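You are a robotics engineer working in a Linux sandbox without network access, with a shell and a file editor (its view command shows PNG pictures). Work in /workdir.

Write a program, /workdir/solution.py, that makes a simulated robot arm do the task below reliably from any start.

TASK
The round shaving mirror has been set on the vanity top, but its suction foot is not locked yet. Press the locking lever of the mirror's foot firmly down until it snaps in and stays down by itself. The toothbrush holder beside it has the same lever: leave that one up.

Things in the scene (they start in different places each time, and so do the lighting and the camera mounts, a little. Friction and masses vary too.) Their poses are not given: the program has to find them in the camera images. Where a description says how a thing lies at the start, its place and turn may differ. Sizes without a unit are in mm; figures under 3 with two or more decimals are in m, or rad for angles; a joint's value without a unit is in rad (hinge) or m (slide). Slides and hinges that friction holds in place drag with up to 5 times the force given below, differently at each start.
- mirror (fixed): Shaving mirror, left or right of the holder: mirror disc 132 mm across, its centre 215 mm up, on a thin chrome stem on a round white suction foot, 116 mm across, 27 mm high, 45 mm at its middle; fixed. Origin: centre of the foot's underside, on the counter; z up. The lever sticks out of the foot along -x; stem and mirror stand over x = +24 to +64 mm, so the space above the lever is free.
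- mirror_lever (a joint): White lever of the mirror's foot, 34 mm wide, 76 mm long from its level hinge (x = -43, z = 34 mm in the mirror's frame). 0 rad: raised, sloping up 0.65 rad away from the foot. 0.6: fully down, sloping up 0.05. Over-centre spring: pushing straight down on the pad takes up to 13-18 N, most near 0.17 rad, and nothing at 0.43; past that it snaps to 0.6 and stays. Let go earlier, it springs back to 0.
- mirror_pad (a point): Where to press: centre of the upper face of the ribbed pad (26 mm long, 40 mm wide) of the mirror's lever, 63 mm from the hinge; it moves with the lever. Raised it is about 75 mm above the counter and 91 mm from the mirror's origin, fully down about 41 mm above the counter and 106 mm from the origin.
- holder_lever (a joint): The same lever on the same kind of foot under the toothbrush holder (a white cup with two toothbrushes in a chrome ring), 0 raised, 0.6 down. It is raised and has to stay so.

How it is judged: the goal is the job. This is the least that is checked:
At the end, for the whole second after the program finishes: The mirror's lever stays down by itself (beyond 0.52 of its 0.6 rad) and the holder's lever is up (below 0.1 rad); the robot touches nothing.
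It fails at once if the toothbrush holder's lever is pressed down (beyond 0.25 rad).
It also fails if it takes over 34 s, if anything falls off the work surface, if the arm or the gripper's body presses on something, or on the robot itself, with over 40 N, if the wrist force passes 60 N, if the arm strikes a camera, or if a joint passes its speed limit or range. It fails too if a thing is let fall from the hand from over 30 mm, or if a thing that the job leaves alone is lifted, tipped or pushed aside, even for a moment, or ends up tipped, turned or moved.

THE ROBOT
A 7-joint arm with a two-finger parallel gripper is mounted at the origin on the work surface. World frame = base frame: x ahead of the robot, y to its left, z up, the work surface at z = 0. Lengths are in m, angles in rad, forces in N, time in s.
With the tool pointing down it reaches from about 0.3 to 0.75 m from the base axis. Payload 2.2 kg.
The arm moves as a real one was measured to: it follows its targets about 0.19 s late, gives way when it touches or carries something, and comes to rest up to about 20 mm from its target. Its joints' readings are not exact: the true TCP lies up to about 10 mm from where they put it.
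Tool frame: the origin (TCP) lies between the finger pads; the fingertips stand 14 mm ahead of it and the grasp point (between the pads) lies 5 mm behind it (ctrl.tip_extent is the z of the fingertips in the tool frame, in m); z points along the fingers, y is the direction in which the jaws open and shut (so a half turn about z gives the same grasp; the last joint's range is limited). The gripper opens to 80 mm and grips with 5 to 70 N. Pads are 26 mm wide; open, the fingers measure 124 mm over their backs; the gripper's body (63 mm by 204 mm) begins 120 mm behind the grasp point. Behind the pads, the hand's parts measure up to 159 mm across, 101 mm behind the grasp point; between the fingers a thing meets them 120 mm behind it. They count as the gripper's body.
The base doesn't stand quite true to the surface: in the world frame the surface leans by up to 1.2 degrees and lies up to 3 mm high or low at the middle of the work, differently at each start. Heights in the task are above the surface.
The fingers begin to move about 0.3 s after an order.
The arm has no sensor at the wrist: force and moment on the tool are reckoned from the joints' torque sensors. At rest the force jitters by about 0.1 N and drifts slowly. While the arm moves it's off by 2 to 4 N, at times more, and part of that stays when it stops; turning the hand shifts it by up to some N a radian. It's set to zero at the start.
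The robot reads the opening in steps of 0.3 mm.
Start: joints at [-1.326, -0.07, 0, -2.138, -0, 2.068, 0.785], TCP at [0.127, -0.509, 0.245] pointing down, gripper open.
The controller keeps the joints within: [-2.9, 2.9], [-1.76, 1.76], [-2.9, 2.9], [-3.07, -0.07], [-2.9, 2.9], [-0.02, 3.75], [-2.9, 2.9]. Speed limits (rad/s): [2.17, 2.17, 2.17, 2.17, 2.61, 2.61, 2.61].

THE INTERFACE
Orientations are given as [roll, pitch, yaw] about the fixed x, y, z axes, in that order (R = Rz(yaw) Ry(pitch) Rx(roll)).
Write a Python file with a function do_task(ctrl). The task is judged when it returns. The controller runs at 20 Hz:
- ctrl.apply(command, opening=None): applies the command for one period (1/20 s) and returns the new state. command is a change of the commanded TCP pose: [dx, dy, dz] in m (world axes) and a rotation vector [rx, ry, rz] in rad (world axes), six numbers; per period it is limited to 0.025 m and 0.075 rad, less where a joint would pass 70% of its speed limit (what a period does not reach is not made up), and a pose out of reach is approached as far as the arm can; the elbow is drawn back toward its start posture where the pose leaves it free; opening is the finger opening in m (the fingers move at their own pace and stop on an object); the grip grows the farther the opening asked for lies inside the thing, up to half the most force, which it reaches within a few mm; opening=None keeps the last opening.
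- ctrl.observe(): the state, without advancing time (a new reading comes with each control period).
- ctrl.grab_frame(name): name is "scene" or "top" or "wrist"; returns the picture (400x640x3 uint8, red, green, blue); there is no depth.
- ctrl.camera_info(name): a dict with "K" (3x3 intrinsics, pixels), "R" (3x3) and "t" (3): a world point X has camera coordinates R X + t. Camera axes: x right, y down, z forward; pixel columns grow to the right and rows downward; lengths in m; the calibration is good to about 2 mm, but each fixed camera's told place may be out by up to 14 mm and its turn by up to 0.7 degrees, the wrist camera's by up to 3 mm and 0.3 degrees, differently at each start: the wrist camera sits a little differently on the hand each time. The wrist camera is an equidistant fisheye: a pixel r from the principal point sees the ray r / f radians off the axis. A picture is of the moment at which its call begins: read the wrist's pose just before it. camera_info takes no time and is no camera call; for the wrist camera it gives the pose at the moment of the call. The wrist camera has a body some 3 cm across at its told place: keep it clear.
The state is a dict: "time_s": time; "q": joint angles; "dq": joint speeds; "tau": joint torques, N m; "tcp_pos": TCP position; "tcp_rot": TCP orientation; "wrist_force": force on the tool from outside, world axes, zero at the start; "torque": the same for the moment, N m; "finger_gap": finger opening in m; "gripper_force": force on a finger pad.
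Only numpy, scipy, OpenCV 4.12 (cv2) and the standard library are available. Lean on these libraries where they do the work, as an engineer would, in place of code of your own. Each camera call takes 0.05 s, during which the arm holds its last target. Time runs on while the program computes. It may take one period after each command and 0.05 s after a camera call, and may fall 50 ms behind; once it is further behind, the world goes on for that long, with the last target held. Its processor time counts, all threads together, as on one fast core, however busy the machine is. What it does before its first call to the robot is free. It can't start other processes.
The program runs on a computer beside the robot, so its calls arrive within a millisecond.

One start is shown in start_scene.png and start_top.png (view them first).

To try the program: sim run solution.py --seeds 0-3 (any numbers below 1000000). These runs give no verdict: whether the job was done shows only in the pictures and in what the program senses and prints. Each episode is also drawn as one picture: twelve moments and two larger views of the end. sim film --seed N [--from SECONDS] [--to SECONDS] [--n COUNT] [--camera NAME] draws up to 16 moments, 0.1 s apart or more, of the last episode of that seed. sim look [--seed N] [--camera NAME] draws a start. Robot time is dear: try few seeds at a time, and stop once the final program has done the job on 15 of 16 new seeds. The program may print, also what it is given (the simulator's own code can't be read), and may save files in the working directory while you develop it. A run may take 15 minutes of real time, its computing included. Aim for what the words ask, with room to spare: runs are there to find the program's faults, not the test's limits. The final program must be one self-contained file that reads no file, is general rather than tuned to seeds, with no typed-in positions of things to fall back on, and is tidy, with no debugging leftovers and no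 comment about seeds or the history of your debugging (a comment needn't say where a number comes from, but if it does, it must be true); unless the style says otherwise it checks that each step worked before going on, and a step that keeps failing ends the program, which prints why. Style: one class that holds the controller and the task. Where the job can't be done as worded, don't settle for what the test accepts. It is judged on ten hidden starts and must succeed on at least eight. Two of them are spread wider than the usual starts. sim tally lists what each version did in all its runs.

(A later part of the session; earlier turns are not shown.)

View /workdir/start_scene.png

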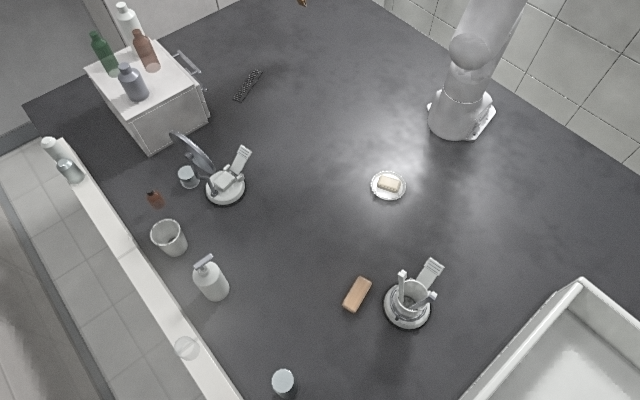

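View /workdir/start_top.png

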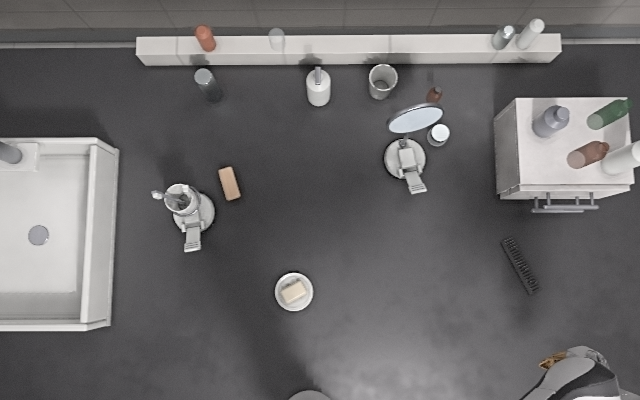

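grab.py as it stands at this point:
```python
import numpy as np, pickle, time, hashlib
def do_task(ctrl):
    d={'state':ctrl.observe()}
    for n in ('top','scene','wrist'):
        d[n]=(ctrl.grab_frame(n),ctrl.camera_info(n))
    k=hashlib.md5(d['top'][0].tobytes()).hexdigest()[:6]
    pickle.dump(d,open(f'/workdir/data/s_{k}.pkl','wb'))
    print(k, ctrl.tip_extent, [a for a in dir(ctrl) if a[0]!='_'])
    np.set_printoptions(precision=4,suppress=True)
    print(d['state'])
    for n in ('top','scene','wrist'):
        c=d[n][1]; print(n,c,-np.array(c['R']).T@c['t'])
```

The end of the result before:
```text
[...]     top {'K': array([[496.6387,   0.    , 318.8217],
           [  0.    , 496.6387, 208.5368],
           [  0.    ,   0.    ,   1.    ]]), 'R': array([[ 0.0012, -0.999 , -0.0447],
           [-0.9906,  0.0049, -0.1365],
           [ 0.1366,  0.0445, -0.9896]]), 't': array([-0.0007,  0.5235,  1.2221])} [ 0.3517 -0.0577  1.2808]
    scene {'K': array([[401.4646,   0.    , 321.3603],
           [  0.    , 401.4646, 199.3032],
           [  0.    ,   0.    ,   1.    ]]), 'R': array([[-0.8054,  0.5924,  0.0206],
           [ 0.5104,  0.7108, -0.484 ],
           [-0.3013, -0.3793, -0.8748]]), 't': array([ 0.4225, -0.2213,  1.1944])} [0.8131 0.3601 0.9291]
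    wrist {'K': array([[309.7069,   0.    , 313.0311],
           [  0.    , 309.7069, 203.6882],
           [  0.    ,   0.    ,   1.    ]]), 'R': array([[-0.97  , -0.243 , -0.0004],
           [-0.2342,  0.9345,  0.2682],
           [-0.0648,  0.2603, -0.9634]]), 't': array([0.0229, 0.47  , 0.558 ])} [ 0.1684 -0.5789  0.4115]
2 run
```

```bash
cd /workdir; sed -i '/np.set_print/,$d' grab.py; sed -i 's/print(k, .*/print(k)/' grab.py; sim run grab.py --seeds 3-14 | grep -v -e peaks -e printed | paste - -; python3 -c "
import cv2,numpy as np,pickle
def crop(im,c,r=70): return cv2.resize(cv2.getRectSubPix(im,(2*r,2*r),c),None,fx=3.5,fy=3.5,interpolation=cv2.INTER_CUBIC)[:,:,::-1]
a=pickle.load(open('data/s_8bfe38.pkl','rb'));b=pickle.load(open('data/s_d9fdbf.pkl','rb'))
cv2.imwrite('m.png',np.vstack([np.hstack([crop(a['top'][0],(425,210)),crop(a['top'][0],(210,200)),crop(b['top'][0],(275,135))]),np.hstack([crop(a['scene'][0],(260,125)),crop(a['scene'][0],(390,280)),crop(a['wrist'][0],(70,250))])]))"
```

View /workdir/m.png

```text
seed 3: ran (1.45 s)	    2878ea
seed 4: ran (1.45 s)	    49fa48
seed 5: ran (1.45 s)	    1ee163
seed 6: ran (1.45 s)	    608c63
seed 7: ran (1.45 s)	    ce4a95
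seed 8: ran (1.45 s)	    f3a6a3
seed 9: ran (1.45 s)	    572426
seed 10: ran (1.45 s)	    fc7e90
seed 11: ran (1.45 s)	    23b0cf
seed 12: ran (1.45 s)	    ecda50
seed 13: ran (1.45 s)	    16b08b
seed 14: ran (1.45 s)	    d395c1
12 run
```

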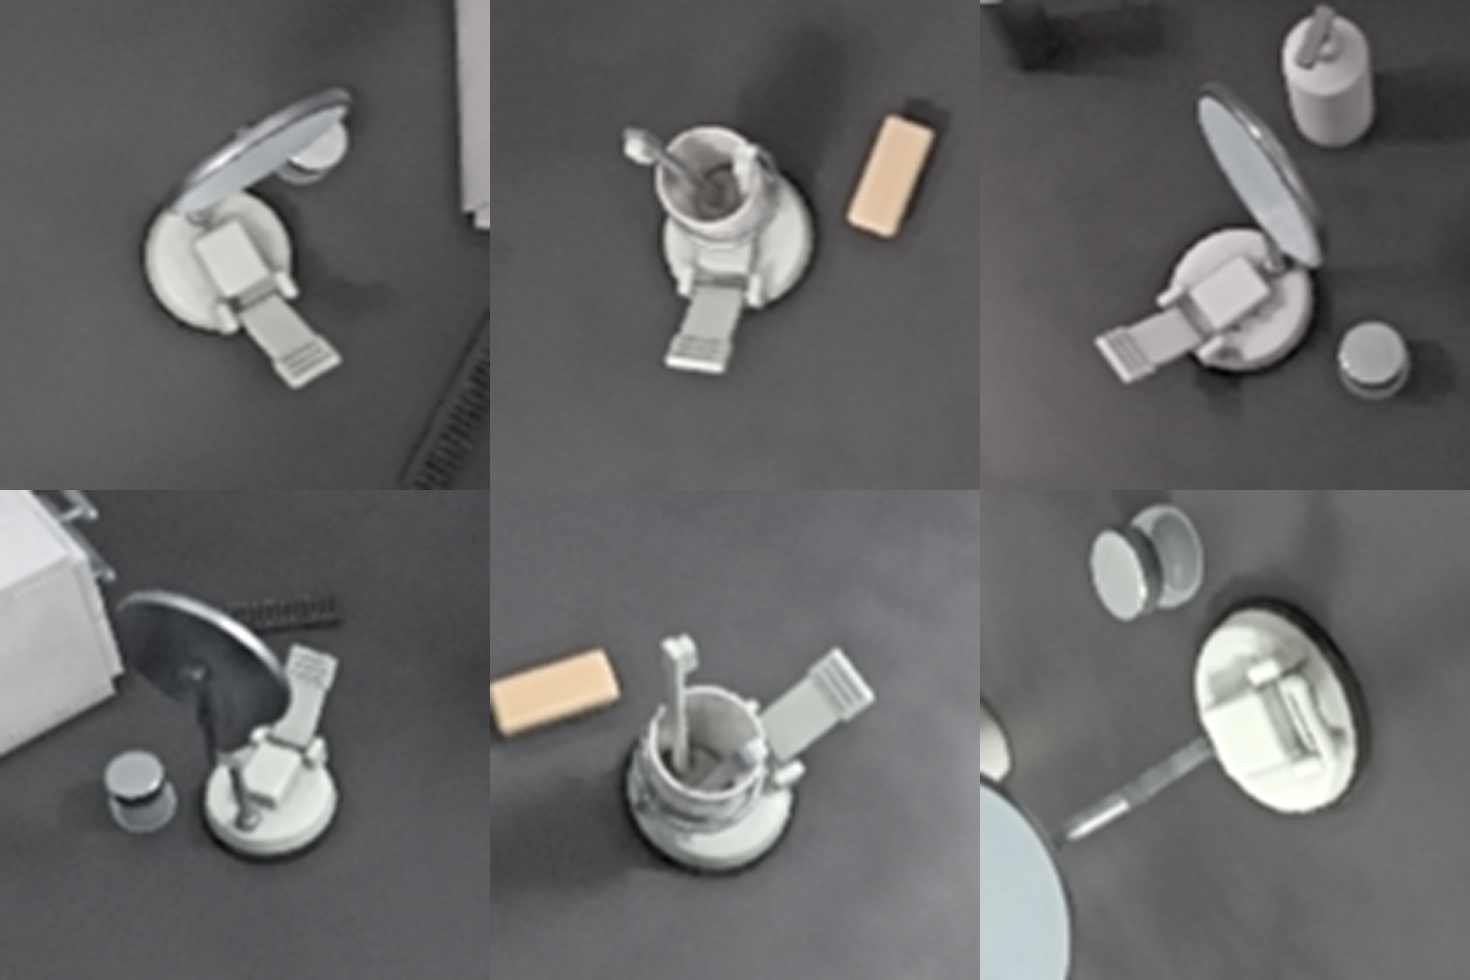

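```bash
cd /workdir; cat > vis.py <<'E'
import cv2, numpy as np
from scipy import ndimage, optimize
HINGE=np.array([-0.043,0,0.034])
def lever_point(along,across,angle=0.0,above=0.004):
    s=0.65-angle
    along,across=np.broadcast_arrays(along,across)
    return HINGE+np.multiply.outer(along,[-np.cos(s),0,np.sin(s)])+np.multiply.outer(across,[0,1,0])+above*np.array([np.sin(s),0,np.cos(s)])
def lever_outline(angle,m):
    a=np.linspace(.022,.046,8);b=np.linspace(.053,.073,8);c=np.linspace(-.016,.016,12)
    def ring(g): return np.vstack([lever_point(a,.017+g,angle),lever_point(a,-.017-g,angle),lever_point(b,.02+g,angle),lever_point(b,-.02-g,angle),lever_point(.076+g,c,angle)])
    return ring(-m),ring(m)
def foot_outline(m,r=0.056,z=0.018):
    t=np.linspace(-2.4,2.4,40)
    def ring(g): return np.c_[(r+g)*np.cos(t),(r+g)*np.sin(t),np.full(len(t),z)]
    return ring(-m),ring(m)
def place(p,poses):
    poses=np.atleast_2d(poses);c=np.cos(poses[:,3:4]);s=np.sin(poses[:,3:4])
    return np.stack([c*p[:,0]-s*p[:,1]+poses[:,0:1],s*p[:,0]+c*p[:,1]+poses[:,1:2],p[:,2]+poses[:,2:3]],-1)
class View:
    def __init__(s,im,info,fish=False):
        s.im=im;s.K,s.R,s.t=[np.asarray(info[k],float) for k in 'KRt'];s.fish=fish
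        s.log=np.log(cv2.GaussianBlur(cv2.cvtColor(im,cv2.COLOR_RGB2GRAY).astype(np.float32),(0,0),.6)+10)
    def project(s,P):
        c=P@s.R.T+s.t
        if s.fish:
            r=np.hypot(c[...,0],c[...,1])+1e-9;k=np.arctan2(r,c[...,2])/r
        else: k=1/c[...,2]
        return c[...,:2]*k[...,None]*s.K[0,0]+s.K[:2,2]
    def sample(s,P,im=None):
        u=s.project(P)
        return ndimage.map_coordinates(s.log if im is None else im,[u[...,1],u[...,0]],order=1,mode='nearest')
    def contrast(s,o,poses):
        return np.tanh((s.sample(place(o[0],poses))-s.sample(place(o[1],poses)))/.4).mean(-1)
def grid(*ax): return np.stack(np.meshgrid(*ax,indexing='ij'),-1).reshape(-1,len(ax))
def find(v):
    xs=np.arange(.25,.85,.005);ys=np.arange(-.6,.6,.005)
    P=grid(xs,ys,[0],[0]);sc=v.contrast(foot_outline(.006),P).reshape(len(xs),-1)
    pk=np.flatnonzero(sc==ndimage.maximum_filter(sc,9));pk=pk[np.argsort(-sc.flat[pk])][:10]
    out=[]
    F,L=foot_outline(.004),lever_outline(0,.004)
    for i in pk:
        d=np.arange(-.008,.009,.004)
        G=P[i]+grid(d,d,[0],np.arange(-np.pi,np.pi,.07))
        f=lambda G:np.sqrt(np.clip(v.contrast(F,G),0,1)*np.clip(v.contrast(L,G),0,1))
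        g=G[f(G).argmax()]
        d=np.arange(-.004,.0041,.001);G=g+grid(d,d,[0],np.arange(-.08,.081,.02));s=f(G)
        out.append((s.max(),G[s.argmax()]))
    return sorted(out,key=lambda a:-a[0])
E
cat > t1.py <<'E'
from vis import *
import glob,pickle,time,os
np.set_printoptions(precision=3,suppress=True)
T=[]
for f in sorted(glob.glob('data/s_*.pkl'),key=os.path.getmtime):
    d=pickle.load(open(f,'rb'));v=View(*d['top']);t=time.time();o=find(v)
    print(f,round(time.time()-t,2),[(round(float(s),2),p) for s,p in o[:3]])
    row=[]
    for s,p in o[:2]:
      for w in (v,View(*d['scene'])):
        c=w.project(p[:3]+[0,0,.08]);k=2
        im=cv2.resize(cv2.getRectSubPix(w.im,(100,100),tuple(c)),None,fx=k,fy=k,interpolation=cv2.INTER_CUBIC)
        for u in w.project(place(np.vstack([foot_outline(0)[0],lever_outline(0,0)[0]]),p)[0]):
            cv2.circle(im,tuple(np.round((u-c+50)*k-.5).astype(int)),0,(255,0,0),-1)
        row.append(im)
    T.append(np.hstack(row))
cv2.imwrite('m.png',np.vstack([np.hstack(T[i:i+2]) for i in range(0,14,2)])[:,:,::-1])
E
python3 t1.py
```

View /workdir/m.png

```text
data/s_d9fdbf.pkl 3.79 [(0.82, array([ 0.679,  0.105,  0.   , -0.942])), (0.79, array([ 0.565, -0.242,  0.   , -0.952])), (0.45, array([0.717, 0.101, 0.   , 0.308]))]
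data/s_8bfe38.pkl 1.34 [(0.87, array([ 0.514, -0.282,  0.   ,  0.548])), (0.77, array([ 0.546,  0.247,  0.   , -0.132])), (0.39, array([ 0.726, -0.512,  0.   ,  2.248]))]
data/s_1ee163.pkl 1.9 [(0.95, array([ 0.535, -0.133,  0.   , -0.132])), (0.81, array([ 0.582,  0.387,  0.   , -0.442])), (0.5, array([ 0.6  , -0.157,  0.   ,  1.228]))]
data/s_608c63.pkl 1.36 [(0.93, array([ 0.526,  0.252,  0.   , -0.112])), (0.72, array([ 0.612, -0.13 ,  0.   , -0.132])), (0.44, array([ 0.642, -0.142,  0.   ,  1.418]))]
data/s_49fa48.pkl 3.78 [(0.81, array([ 0.539,  0.184,  0.   , -0.222])), (0.74, array([ 0.635, -0.265,  0.   , -0.062])), (0.46, array([ 0.665, -0.288,  0.   , -0.852]))]
data/s_2878ea.pkl 0.98 [(0.94, array([ 0.545, -0.325,  0.   ,  0.118])), (0.73, array([ 0.542,  0.079,  0.   , -0.412])), (0.36, array([ 0.609, -0.396,  0.   , -1.642]))]
data/s_ce4a95.pkl 1.56 [(0.94, array([ 0.673, -0.186,  0.   , -0.292])), (0.74, array([0.704, 0.256, 0.   , 0.388])), (0.48, array([0.829, 0.211, 0.   , 0.658]))]
data/s_f3a6a3.pkl 1.49 [(0.96, array([0.61 , 0.245, 0.   , 0.198])), (0.77, array([ 0.605, -0.304,  0.   , -0.272])), (0.39, array([ 0.621, -0.411,  0.   , -1.252]))]
data/s_572426.pkl 1.75 [(0.94, array([ 0.591, -0.211,  0.   ,  0.308])), (0.77, array([0.627, 0.113, 0.   , 0.468])), (0.44, array([ 0.671, -0.258,  0.   , -1.392]))]
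data/s_fc7e90.pkl 1.12 [(0.93, array([ 0.66 ,  0.143,  0.   , -0.372])), (0.78, array([ 0.63 , -0.309,  0.   ,  0.498])), (0.43, array([ 0.727, -0.341,  0.   , -0.722]))]
data/s_23b0cf.pkl 1.33 [(0.89, array([ 0.586,  0.251,  0.   , -0.852])), (0.49, array([ 0.503, -0.109,  0.   , -0.752])), (0.35, array([ 0.73 , -0.54 ,  0.   ,  2.198]))]
data/s_ecda50.pkl 1.21 [(0.91, array([ 0.647, -0.246,  0.   , -0.302])), (0.77, array([ 0.602,  0.318,  0.   , -0.392])), (0.56, array([ 0.736, -0.334,  0.   ,  0.288]))]
data/s_16b08b.pkl 1.32 [(0.95, array([ 0.518, -0.179,  0.   , -0.342])), (0.71, array([ 0.653,  0.236,  0.   , -0.692])), (0.47, array([ 0.574, -0.219,  0.   ,  1.038]))]
data/s_d395c1.pkl 1.2 [(0.89, array([ 0.568, -0.302,  0.   ,  0.498])), (0.72, array([0.569, 0.104, 0.   , 0.308])), (0.37, array([ 0.603, -0.527,  0.   ,  0.548]))]
```

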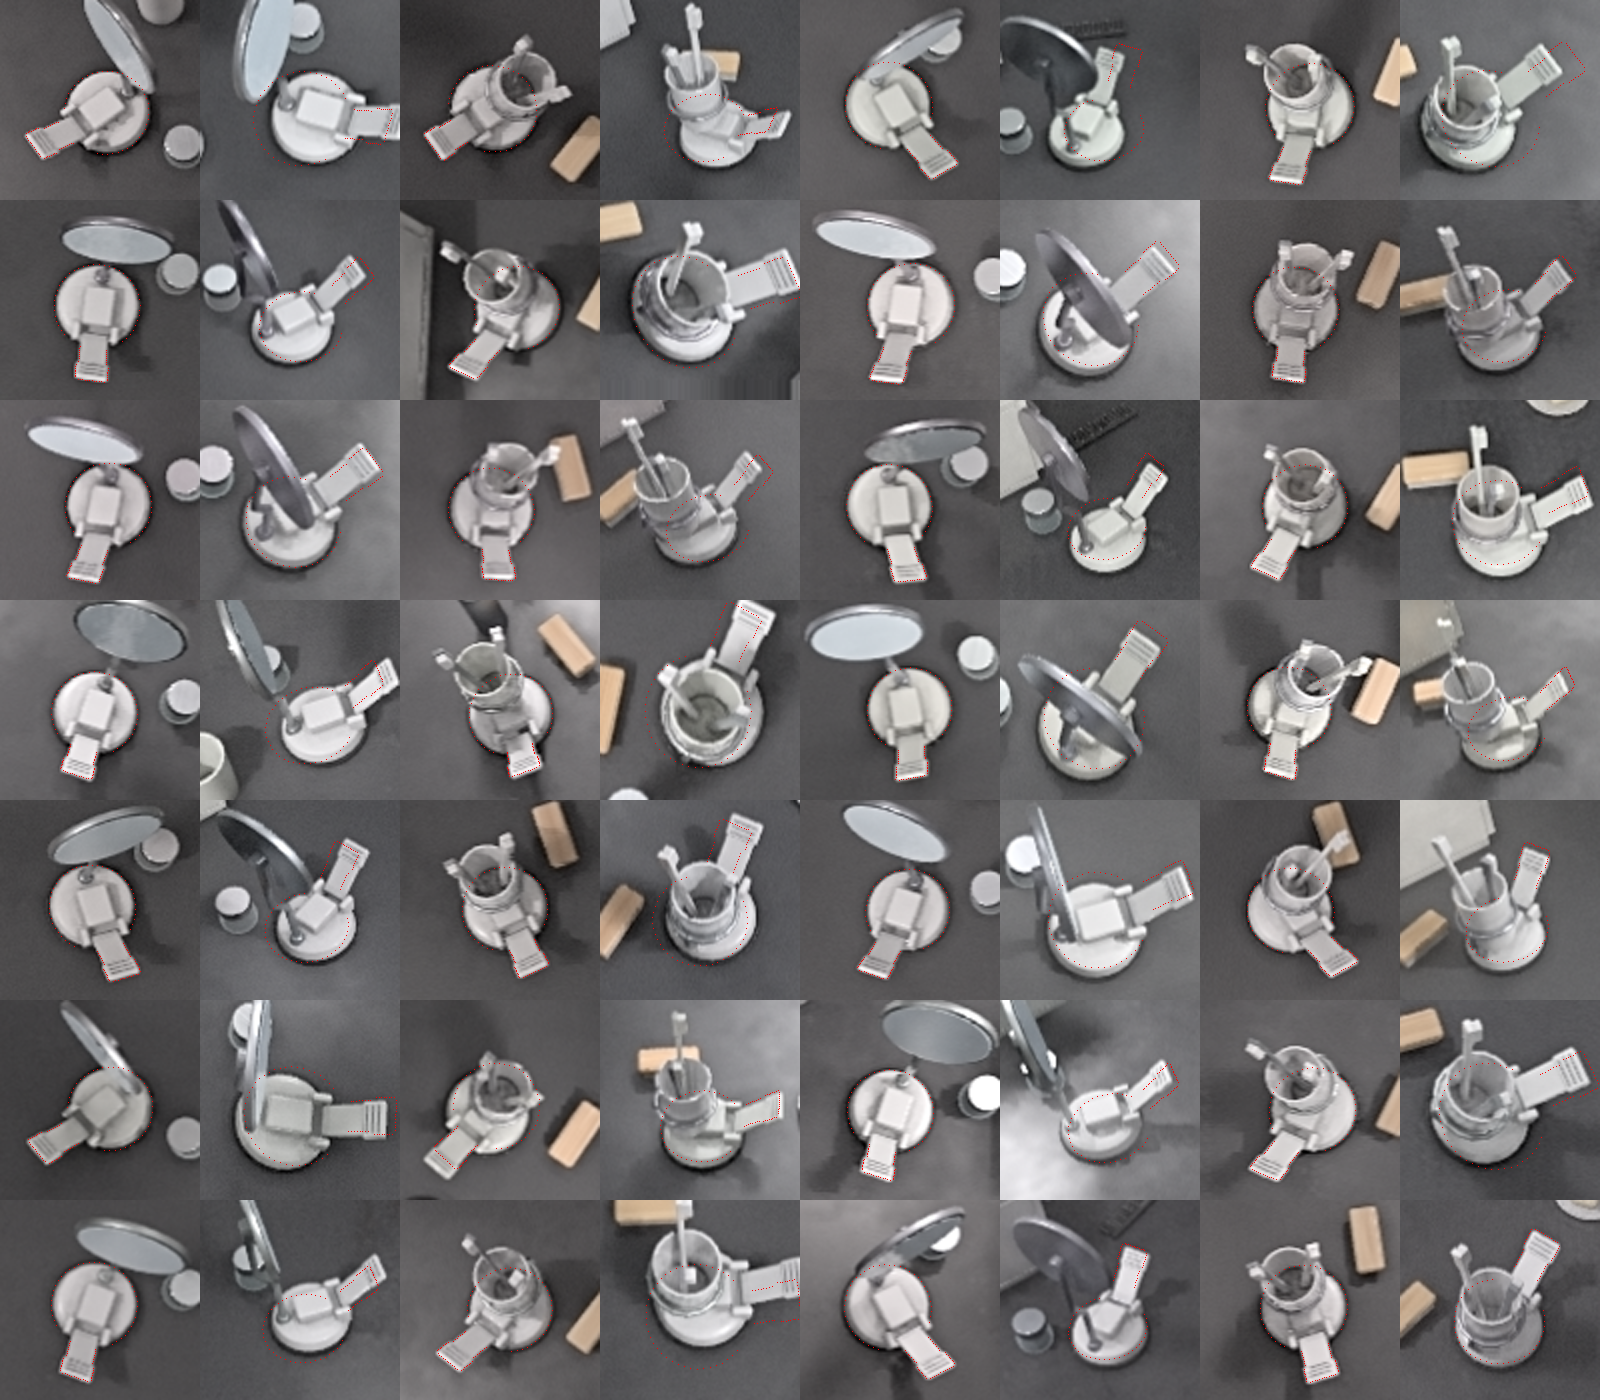

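```bash
cd /workdir; cat vis.py > ex.py; cat >> ex.py <<'E'
import pickle,hashlib
from scipy.spatial.transform import Rotation as Rot
def do_task(ctrl):
    np.set_printoptions(precision=4,suppress=True)
    im=ctrl.grab_frame('top');v=View(im,ctrl.camera_info('top'));pose=find(v)[0][1]
    print(pose,ctrl.observe()['time_s'])
    log=[];D={'pose':pose,'top':(im,ctrl.camera_info('top')),'w':[],'log':log}
    def cur():
        s=ctrl.observe();return np.array(s['tcp_pos']),Rot.from_euler('xyz',s['tcp_rot'])
    def move(p,R,T,op=None,wait=10):
        p0,R0=cur();d=np.r_[p-p0,(R*R0.inv()).as_rotvec()]
        u=np.linspace(0,1,int(T*20)+1);u=u*u*(3-2*u)
        for k in np.diff(u): log.append((d*k,ctrl.apply(d*k,op)))
        for k in range(wait): log.append((d*0,ctrl.apply(np.zeros(6))))
        p1,R1=cur();print('err',p-p1,(R*R1.inv()).as_rotvec(),ctrl.observe()['wrist_force'],ctrl.observe()['time_s'])
    def tool(t): return Rot.from_euler('xyz',[np.pi,-t,pose[3]])
    def at(*p): return place(np.array([p]),pose)[0,0]
    def shot():
        i=ctrl.camera_info('wrist');D['w'].append((ctrl.grab_frame('wrist'),i,ctrl.observe()))
    p,R=cur();move(p+[0.06,0.08,.1],R,.8,wait=0)
    move(at(-.14,0,.32),tool(.52),2.5);shot()
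    move(at(-.15,0,.15),tool(.2),1.5);shot()
    move(at(-.15,0,.15),tool(.2),.5,0.,wait=20);shot()
    for i in range(3): move(at(-.10,0,.125),tool(.2),.5)
    shot()
    pickle.dump(D,open('/workdir/data/w_%s.pkl'%hashlib.md5(im.tobytes()).hexdigest()[:6],'wb'))
E
sim run ex.py --seeds 1-2; python3 -c "
from vis import *
import glob,pickle
T=[]
for f in sorted(glob.glob('data/w_*')):
    D=pickle.load(open(f,'rb'));T.append(np.vstack([w[0] for w in D['w']]))
cv2.imwrite('m.png',np.hstack(T)[:,:,::-1])"
```

View /workdir/m.png

```text
seed 1: ran (12.7 s, 0.85 s of it while the program computed)
  peaks (forces smoothed over 0.04 s; joint_speed as a share of its limit): {'wrist_N': 1.54, 'joint_speed': 0.42}
  printed:
    [ 0.514  -0.282   0.      0.5484] 0.9
    err [0.0087 0.0172 0.0187] [ 0.0048 -0.0132 -0.0166] [ 0.9345  0.3403 -0.0747] 1.7
    err [-0.0035 -0.0166 -0.0128] [-0.0117 -0.0318  0.0206] [-3.7257  5.9542  0.3619] 4.7
    err [-0.0034 -0.003  -0.0057] [-0.0392  0.022  -0.0252] [-0.4381  7.4687  1.8458] 6.75
    err [-0.0023  0.0004  0.0006] [-0.001  -0.0025 -0.0013] [-0.6875  6.506   2.7626] 8.3
    err [ 0.004  -0.0027  0.0002] [ 0.0066 -0.0063 -0.0028] [-0.3269  6.3956  2.0827] 9.35
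    err [ 0.0028 -0.0016 -0.0008] [ 0.0087 -0.0041 -0.0026] [-1.0592  6.1616  0.8728] 10.35
    err [0.0002 0.0013 0.0006] [ 0.0084 -0.0039 -0.0017] [0.1846 7.3414 0.5064] 11.35
seed 2: ran (12.7 s, 0.85 s of it while the program computed)
  peaks (forces smoothed over 0.04 s; joint_speed as a share of its limit): {'wrist_N': 1.71, 'joint_speed': 0.67}
  printed:
    [ 0.679   0.105   0.     -0.9416] 0.9
    err [0.0087 0.0172 0.0187] [ 0.0048 -0.0132 -0.0167] [-1.1132 -0.5527 -0.4767] 1.7
    err [ 0.0119  0.0092 -0.0104] [-0.0353  0.0024  0.0279] [ 0.8089 -0.3679  2.0976] 4.7
    err [ 0.005   0.003  -0.0046] [ 0.0168 -0.0178  0.0088] [ 0.2596 -0.3461  0.3183] 6.75
    err [-0.0027  0.0002  0.0004] [-0.0026  0.0032 -0.0004] [-1.5092  0.2117  0.2123] 8.3
    err [ 0.0026  0.0025 -0.0028] [ 0.0065 -0.001   0.0025] [-0.2939 -0.7935  0.2979] 9.35
    err [ 0.0006 -0.0027  0.0012] [-0.0017  0.0022 -0.002 ] [-0.2113 -1.3836 -0.423 ] 10.35
    err [-0.001  -0.0015  0.0012] [-0.0027  0.0052 -0.002 ] [-0.0515 -1.4615 -0.09  ] 11.35
seed 1 drawn, picture: /workdir/pics/film_16_1.png
seed 2 drawn, picture: /workdir/pics/film_16_2.png
2 run
```

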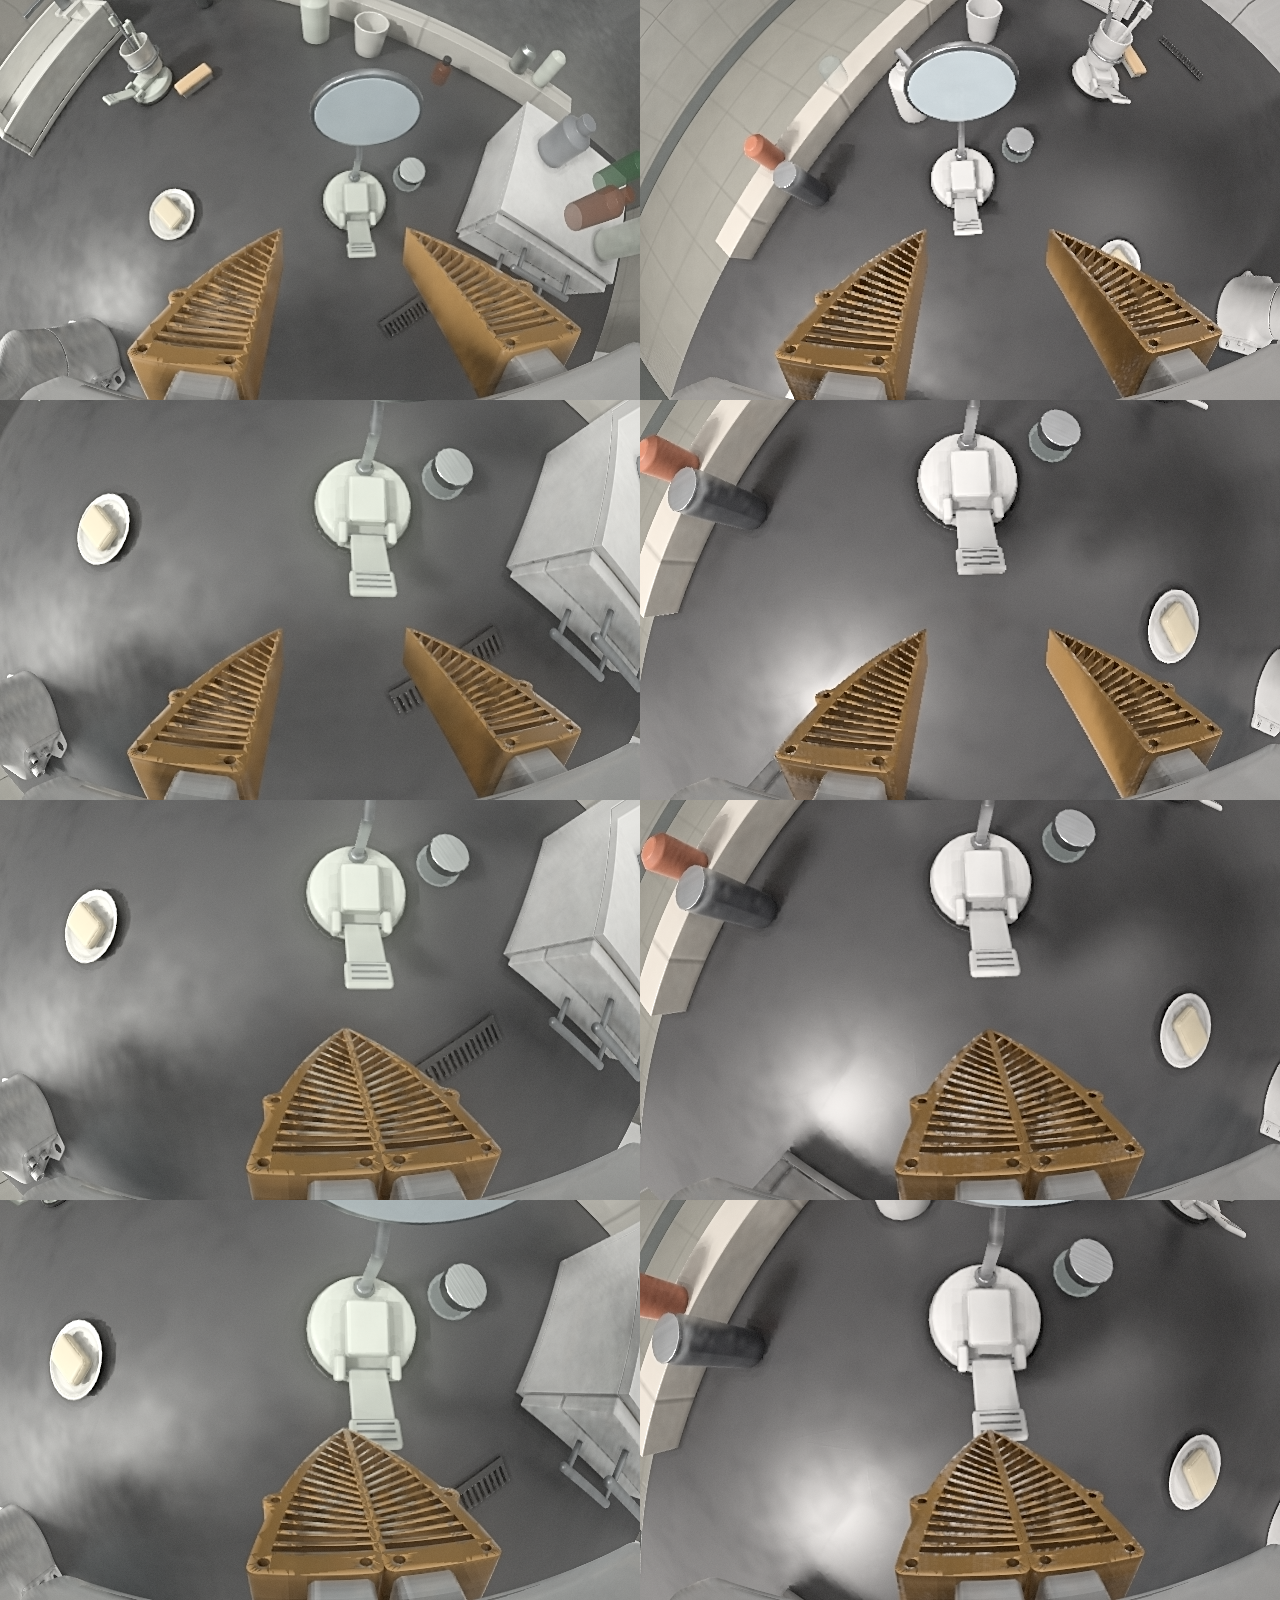

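```bash
cd /workdir; cat > t2.py <<'E'
from vis import *
import glob,pickle,time
np.set_printoptions(precision=4,suppress=True)
def outline(angle,m,r,z):
    F,L=foot_outline(m,r,z),lever_outline(angle,m)
    return np.vstack([F[0],L[0]]),np.vstack([F[1],L[1]])
def edges(v,pose,angle,r,z,reach):
    a,b=[place(p,pose)[0] for p in outline(angle,reach,r,z)]
    s=np.linspace(0,1,41);P=a[:,None]+s[:,None]*(b-a)[:,None]
    g=-ndimage.gaussian_filter1d(np.exp(v.sample(P)),1.5,order=1,axis=1)
    k=g.argmax(1);u=v.project(P[np.arange(len(k)),k]);n=v.project(b)-v.project(a);n/=np.linalg.norm(n,axis=1)[:,None]
    return u,n
def fit(vs,pose,free=False,r=.056,z=.018):
    x=np.r_[pose,r,z]
    for reach in (.006,.004,.004):
        E=[edges(v,x[:4],0,x[4],x[5],reach) for v in vs]
        def res(y):
            y=np.r_[y,x[len(y):]]
            P=place(outline(0,0,y[4],y[5])[0],y[:4])[0]
            return np.concatenate([((v.project(P)-u)*n).sum(1) for v,(u,n) in zip(vs,E)])
        o=optimize.least_squares(res,x[:6 if free else 4],loss='cauchy',f_scale=.7,x_scale=.01);x[:len(o.x)]=o.x
    return x,np.median(abs(o.fun))
T=[]
for f in sorted(glob.glob('data/w_*')):
    D=pickle.load(open(f,'rb'));print(D['pose']);V=[View(w[0],w[1],True) for w in D['w']];row=[]
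    for v in V:
        d=np.arange(-.04,.041,.004);G=D['pose']+grid(d,d,[0],np.arange(-.15,.16,.05))
        s=v.contrast(outline(0,.004,.056,.018),G);p=G[s.argmax()]
        x,e=fit([v],p);print(s.max(),x,e)
        c=v.project(place(np.array([[-.03,0,.04]]),x[:4])[0,0]);k=4
        im=cv2.resize(cv2.getRectSubPix(v.im,(120,190),tuple(c)),None,fx=k,fy=k,interpolation=cv2.INTER_CUBIC)
        for u in v.project(place(outline(0,0,.056,.018)[0],x[:4])[0]):
            cv2.circle(im,tuple(np.round((u-c+[60,95])*k-.5).astype(int)),1,(255,0,0),-1)
        row.append(im)
    print('all',fit(V[:3],x[:4]),fit(V[:3],x[:4],True));T.append(np.hstack(row))
cv2.imwrite('m.png',np.vstack(T)[:,:,::-1])
E
python3 t2.py
```

View /workdir/m.png

View /workdir/pics/film_16_1.png

```text
[ 0.514  -0.282   0.      0.5484]
0.87191945 [ 0.5185 -0.3148 -0.0161  0.542   0.056   0.018 ] 0.44717767545330905
0.798504 [ 0.5202 -0.3091 -0.0063  0.5325  0.056   0.018 ] 0.7338256719784237
0.8161344 [ 0.5203 -0.3087 -0.0057  0.535   0.056   0.018 ] 0.7273495594830166
0.6913567 [ 0.524  -0.3083 -0.012   0.5633  0.056   0.018 ] 0.5365077711675681
all (array([ 0.5244, -0.3063, -0.016 ,  0.5682,  0.056 ,  0.018 ]), np.float64(0.7967434943351062)) (array([ 0.5192, -0.3068,  0.0049,  0.5453,  0.053 ,  0.0133]), np.float64(0.5211955152137683))
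[ 0.679   0.105   0.     -0.9416]
0.88768595 [ 0.6782  0.0969  0.0058 -0.9133  0.056   0.018 ] 0.4755945220433371
0.90363705 [ 0.6754  0.101   0.0088 -0.9213  0.056   0.018 ] 0.6442301054335873
0.9175632 [ 0.6768  0.1017  0.008  -0.8988  0.056   0.018 ] 0.33196937409711924
0.8347426 [ 0.6789  0.095  -0.0104 -0.9015  0.056   0.018 ] 0.4987654710991543
all (array([ 0.6825,  0.0931, -0.0098, -0.8962,  0.056 ,  0.018 ]), np.float64(0.7730009792548447)) (array([ 0.6824,  0.0935, -0.0008, -0.9055,  0.0552,  0.0112]), np.float64(0.5318877680486103))
```

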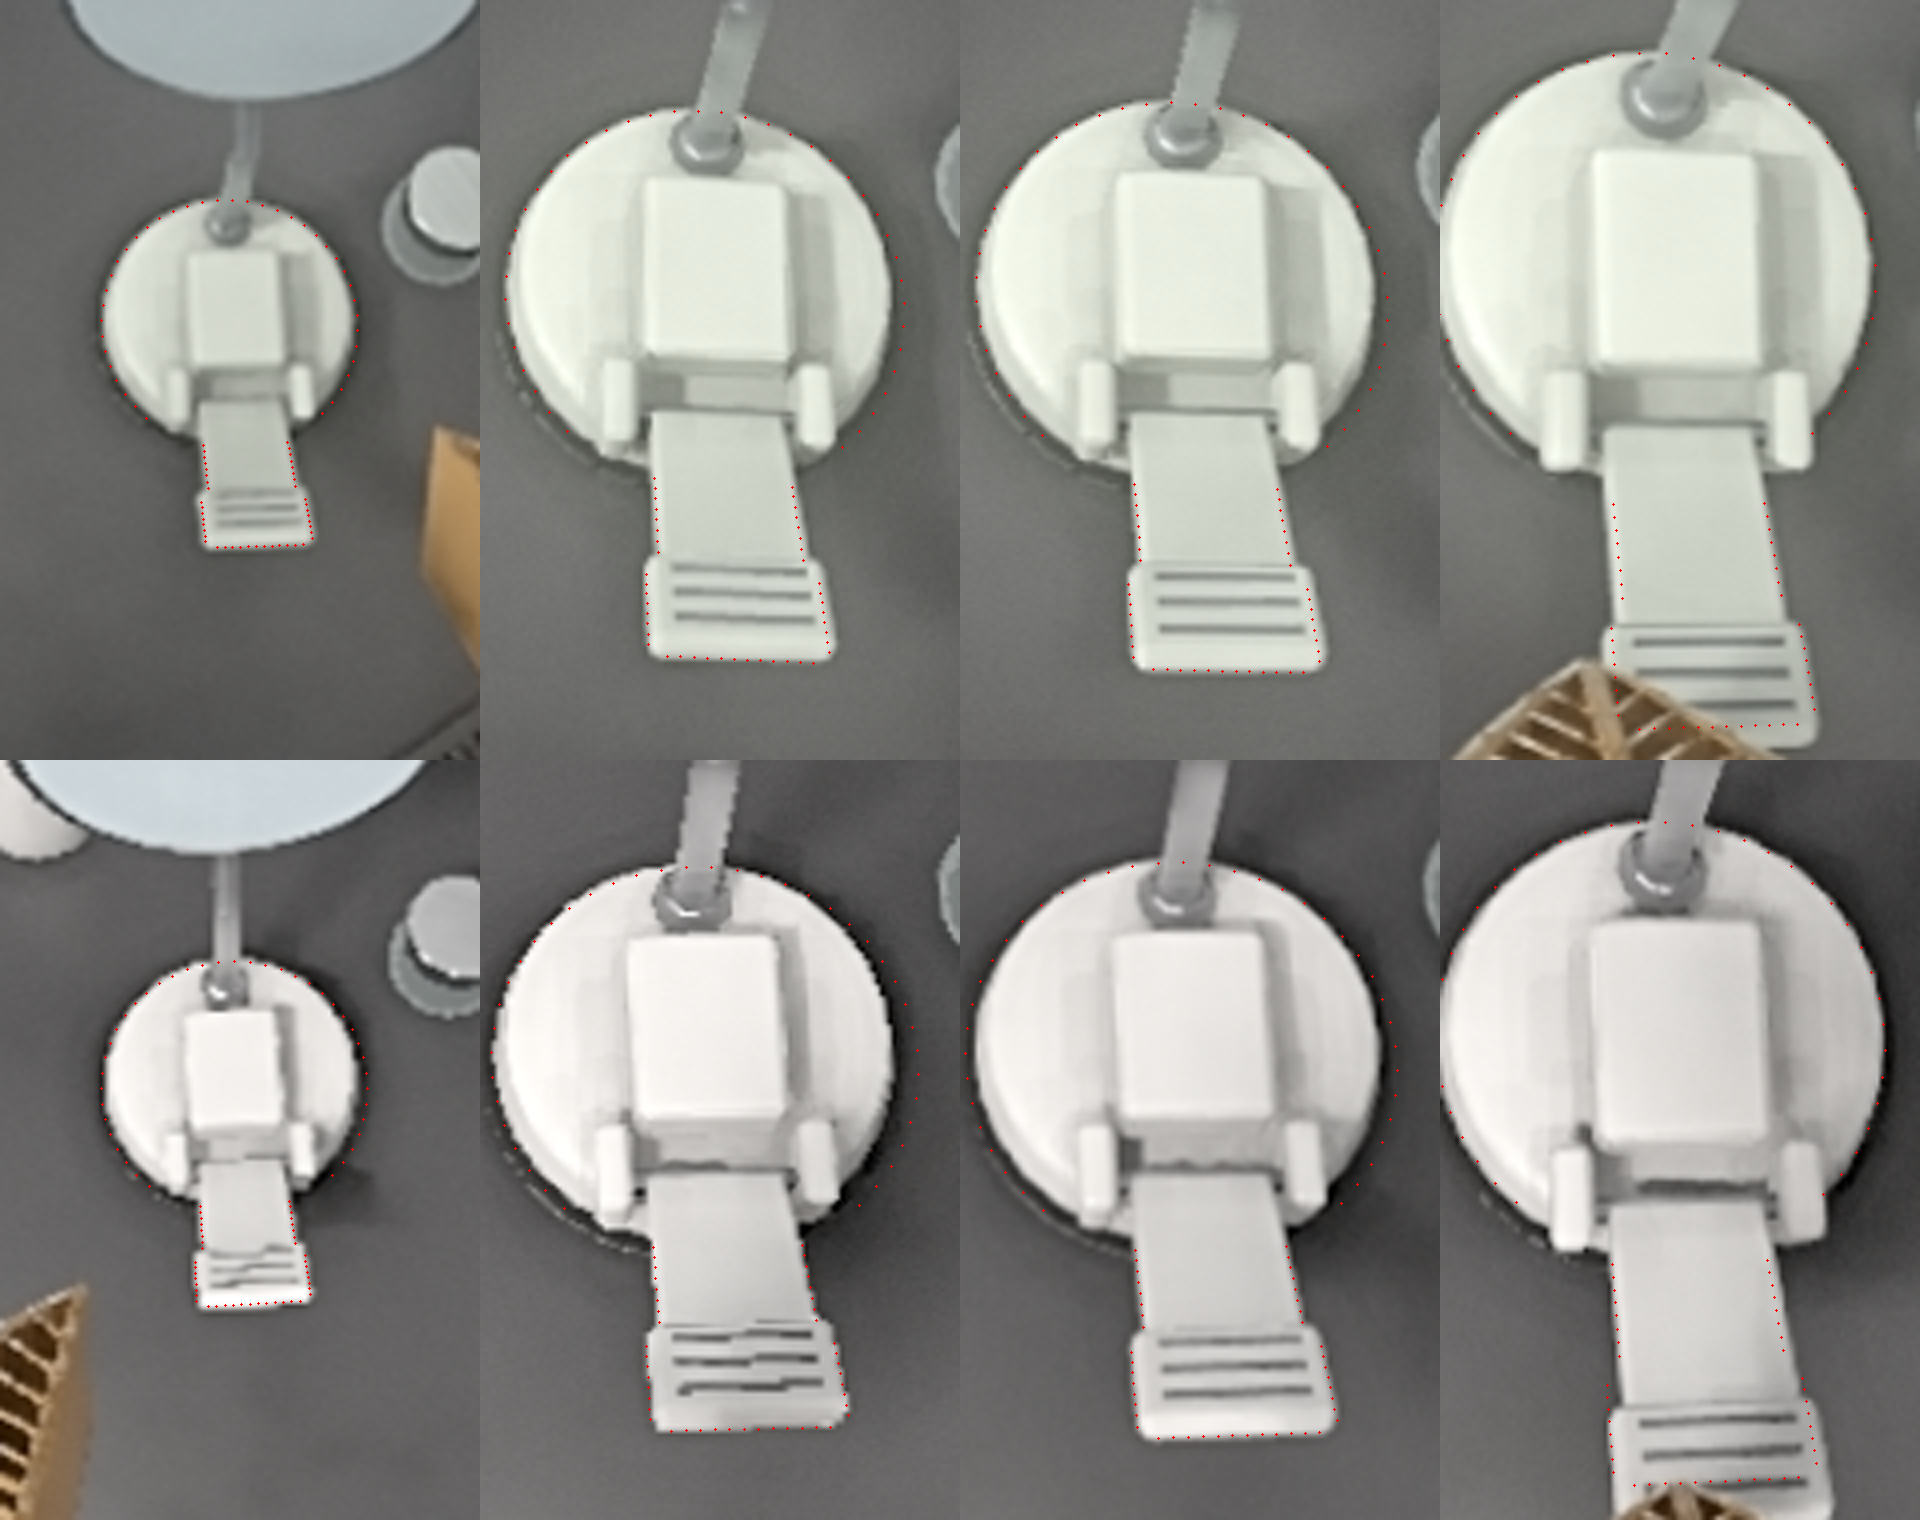

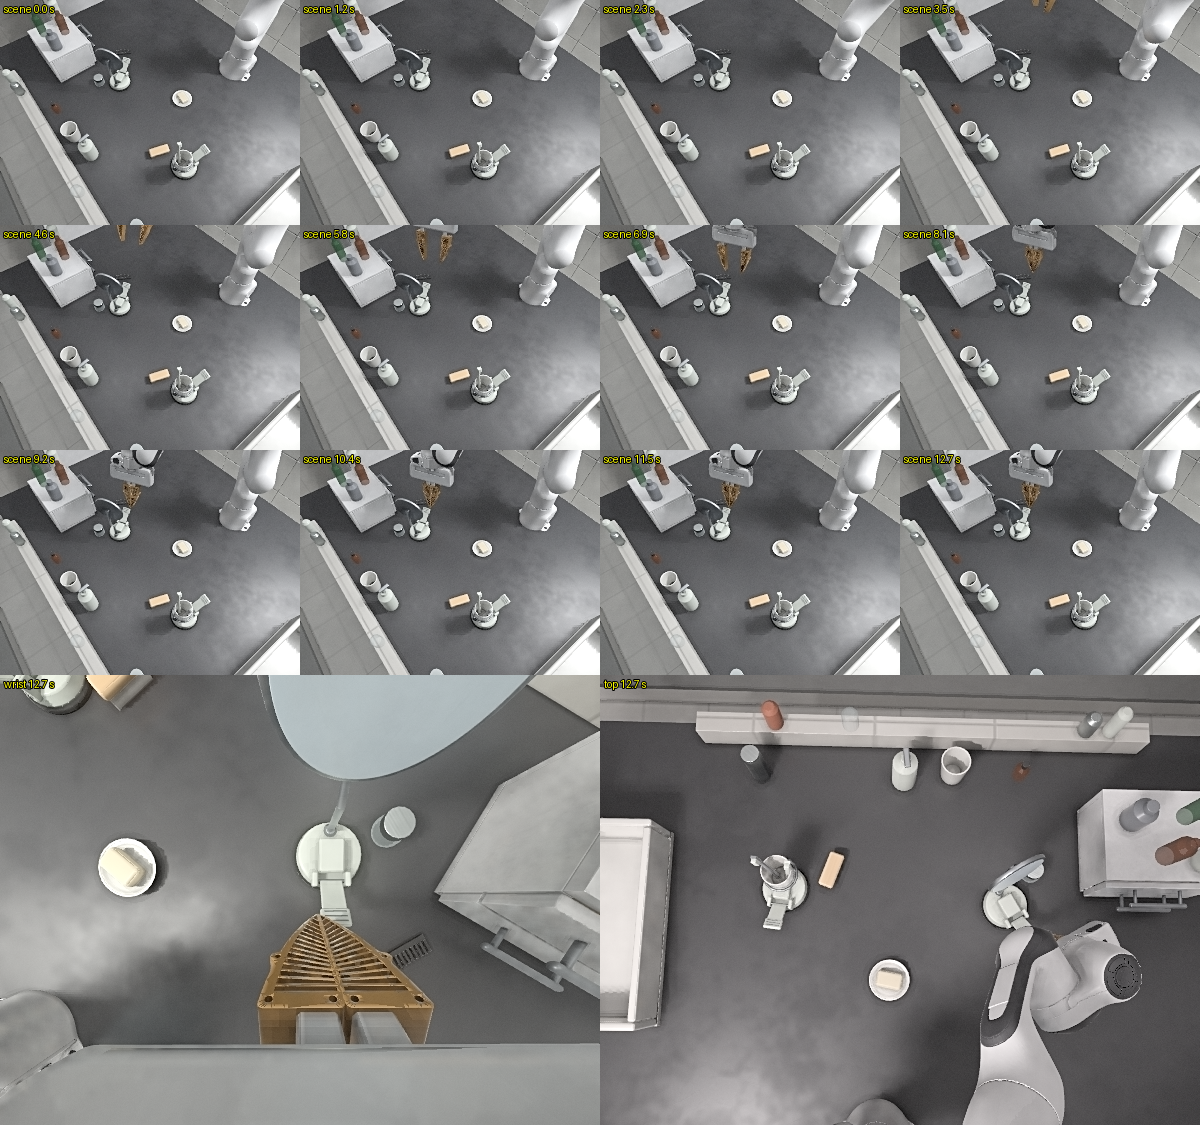

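```bash
cd /workdir; cat > t3.py <<'E'
from vis import *
import glob,pickle,time,os
np.set_printoptions(precision=4,suppress=True)
def outline(m,r,z,tip,w):
    t=np.linspace(-1.6,1.6,40)
    a=np.linspace(.022,.046,8);b=np.linspace(.054,.072,8);c=np.linspace(-.016,.016,12)
    def ring(g): return np.vstack([np.c_[(r+g)*np.cos(t),(r+g)*np.sin(t),np.full(len(t),z)],lever_point(a,.017+g+w),lever_point(a,-.017-g-w),lever_point(b,.02+g+w),lever_point(b,-.02-g-w),lever_point(tip+g,c)])
    return ring(-m),ring(m)
def edges(v,pose,par,reach):
    a,b=[place(p,pose)[0] for p in outline(reach,*par)]
    s=np.linspace(0,1,61);P=a[:,None]+s[:,None]*(b-a)[:,None]
    g=-ndimage.gaussian_filter1d(np.exp(v.sample(P)),2,order=1,axis=1)
    k=g.argmax(1);u=v.project(P[np.arange(len(k)),k]);n=v.project(b)-v.project(a);n/=np.linalg.norm(n,axis=1)[:,None]
    return u,n
Ds=[pickle.load(open(f,'rb')) for f in sorted(glob.glob('data/w_*'))]
V=[[View(w[0],w[1],True) for w in D['w'][:3]] for D in Ds]
x=np.array([.52,-.308,0,.54,.68,.096,0,-.9,.053,.022,.079,0])
for it in range(5):
    E=[[edges(v,x[4*i:4*i+4],x[8:],.008 if it<2 else .004) for v in V[i]] for i in range(2)]
    def res(y): return np.concatenate([((v.project(place(outline(0,*y[8:])[0],y[4*i:4*i+4])[0])-u)*n).sum(1) for i in range(2) for v,(u,n) in zip(V[i],E[i])])
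    o=optimize.least_squares(res,x,loss='cauchy',x_scale=.01);x=o.x;print(x,np.median(abs(o.fun)))
def disc(r,tilt,cx=.044,cz=.215):
    t=np.linspace(0,2*np.pi,48,endpoint=False)
    return np.c_[cx+r*np.sin(t)*np.sin(tilt),r*np.cos(t),cz+r*np.sin(t)*np.cos(tilt)]
row=[]
for i in range(2):
    v=V[i][0];p=x[4*i:4*i+4]
    f=lambda y:-v.contrast((disc(y[0]-.002,*y[1:]),disc(y[0]+.002,*y[1:])),p)[0]
    o=optimize.differential_evolution(f,[(.055,.066),(.1,.5),(.03,.05),(.2149,.2151)],seed=0);print(o.x,o.fun)
    im=cv2.resize(v.im[20:280,230:470],None,fx=3,fy=3,interpolation=cv2.INTER_CUBIC)
    for u in v.project(place(np.vstack([disc(*o.x),outline(0,*x[8:])[0]]),p)[0]): cv2.circle(im,tuple(np.round((u-[230,20])*3+1).astype(int)),1,(255,0,0),-1)
    row.append(im)
cv2.imwrite('m.png',np.hstack(row)[:,:,::-1])
E
python3 t3.py
```

View /workdir/m.png

```text
[ 0.5263 -0.3062 -0.0184  0.5568  0.6833  0.0911 -0.0128 -0.8946  0.0548
  0.0198  0.0843  0.0015] 0.42393121489722824
[ 0.5267 -0.3059 -0.0214  0.5535  0.6839  0.0903 -0.0165 -0.898   0.055
  0.0215  0.0852  0.0013] 0.4099473780462952
[ 0.5292 -0.3052 -0.0252  0.5526  0.6839  0.0901 -0.0165 -0.8996  0.0556
  0.0197  0.0884  0.0014] 0.4929862606749552
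[ 0.5315 -0.3047 -0.0306  0.5509  0.6837  0.0904 -0.0174 -0.8989  0.0558
  0.0206  0.0912  0.0014] 0.47962861610521307
[ 0.5332 -0.3044 -0.032   0.5438  0.6841  0.0895 -0.0173 -0.9007  0.0563
  0.0177  0.0933  0.0014] 0.5103451342592975
[0.0659 0.1714 0.0459 0.2151] -0.6669653
[0.0639 0.1518 0.05   0.2151] -0.6762661933898926
```

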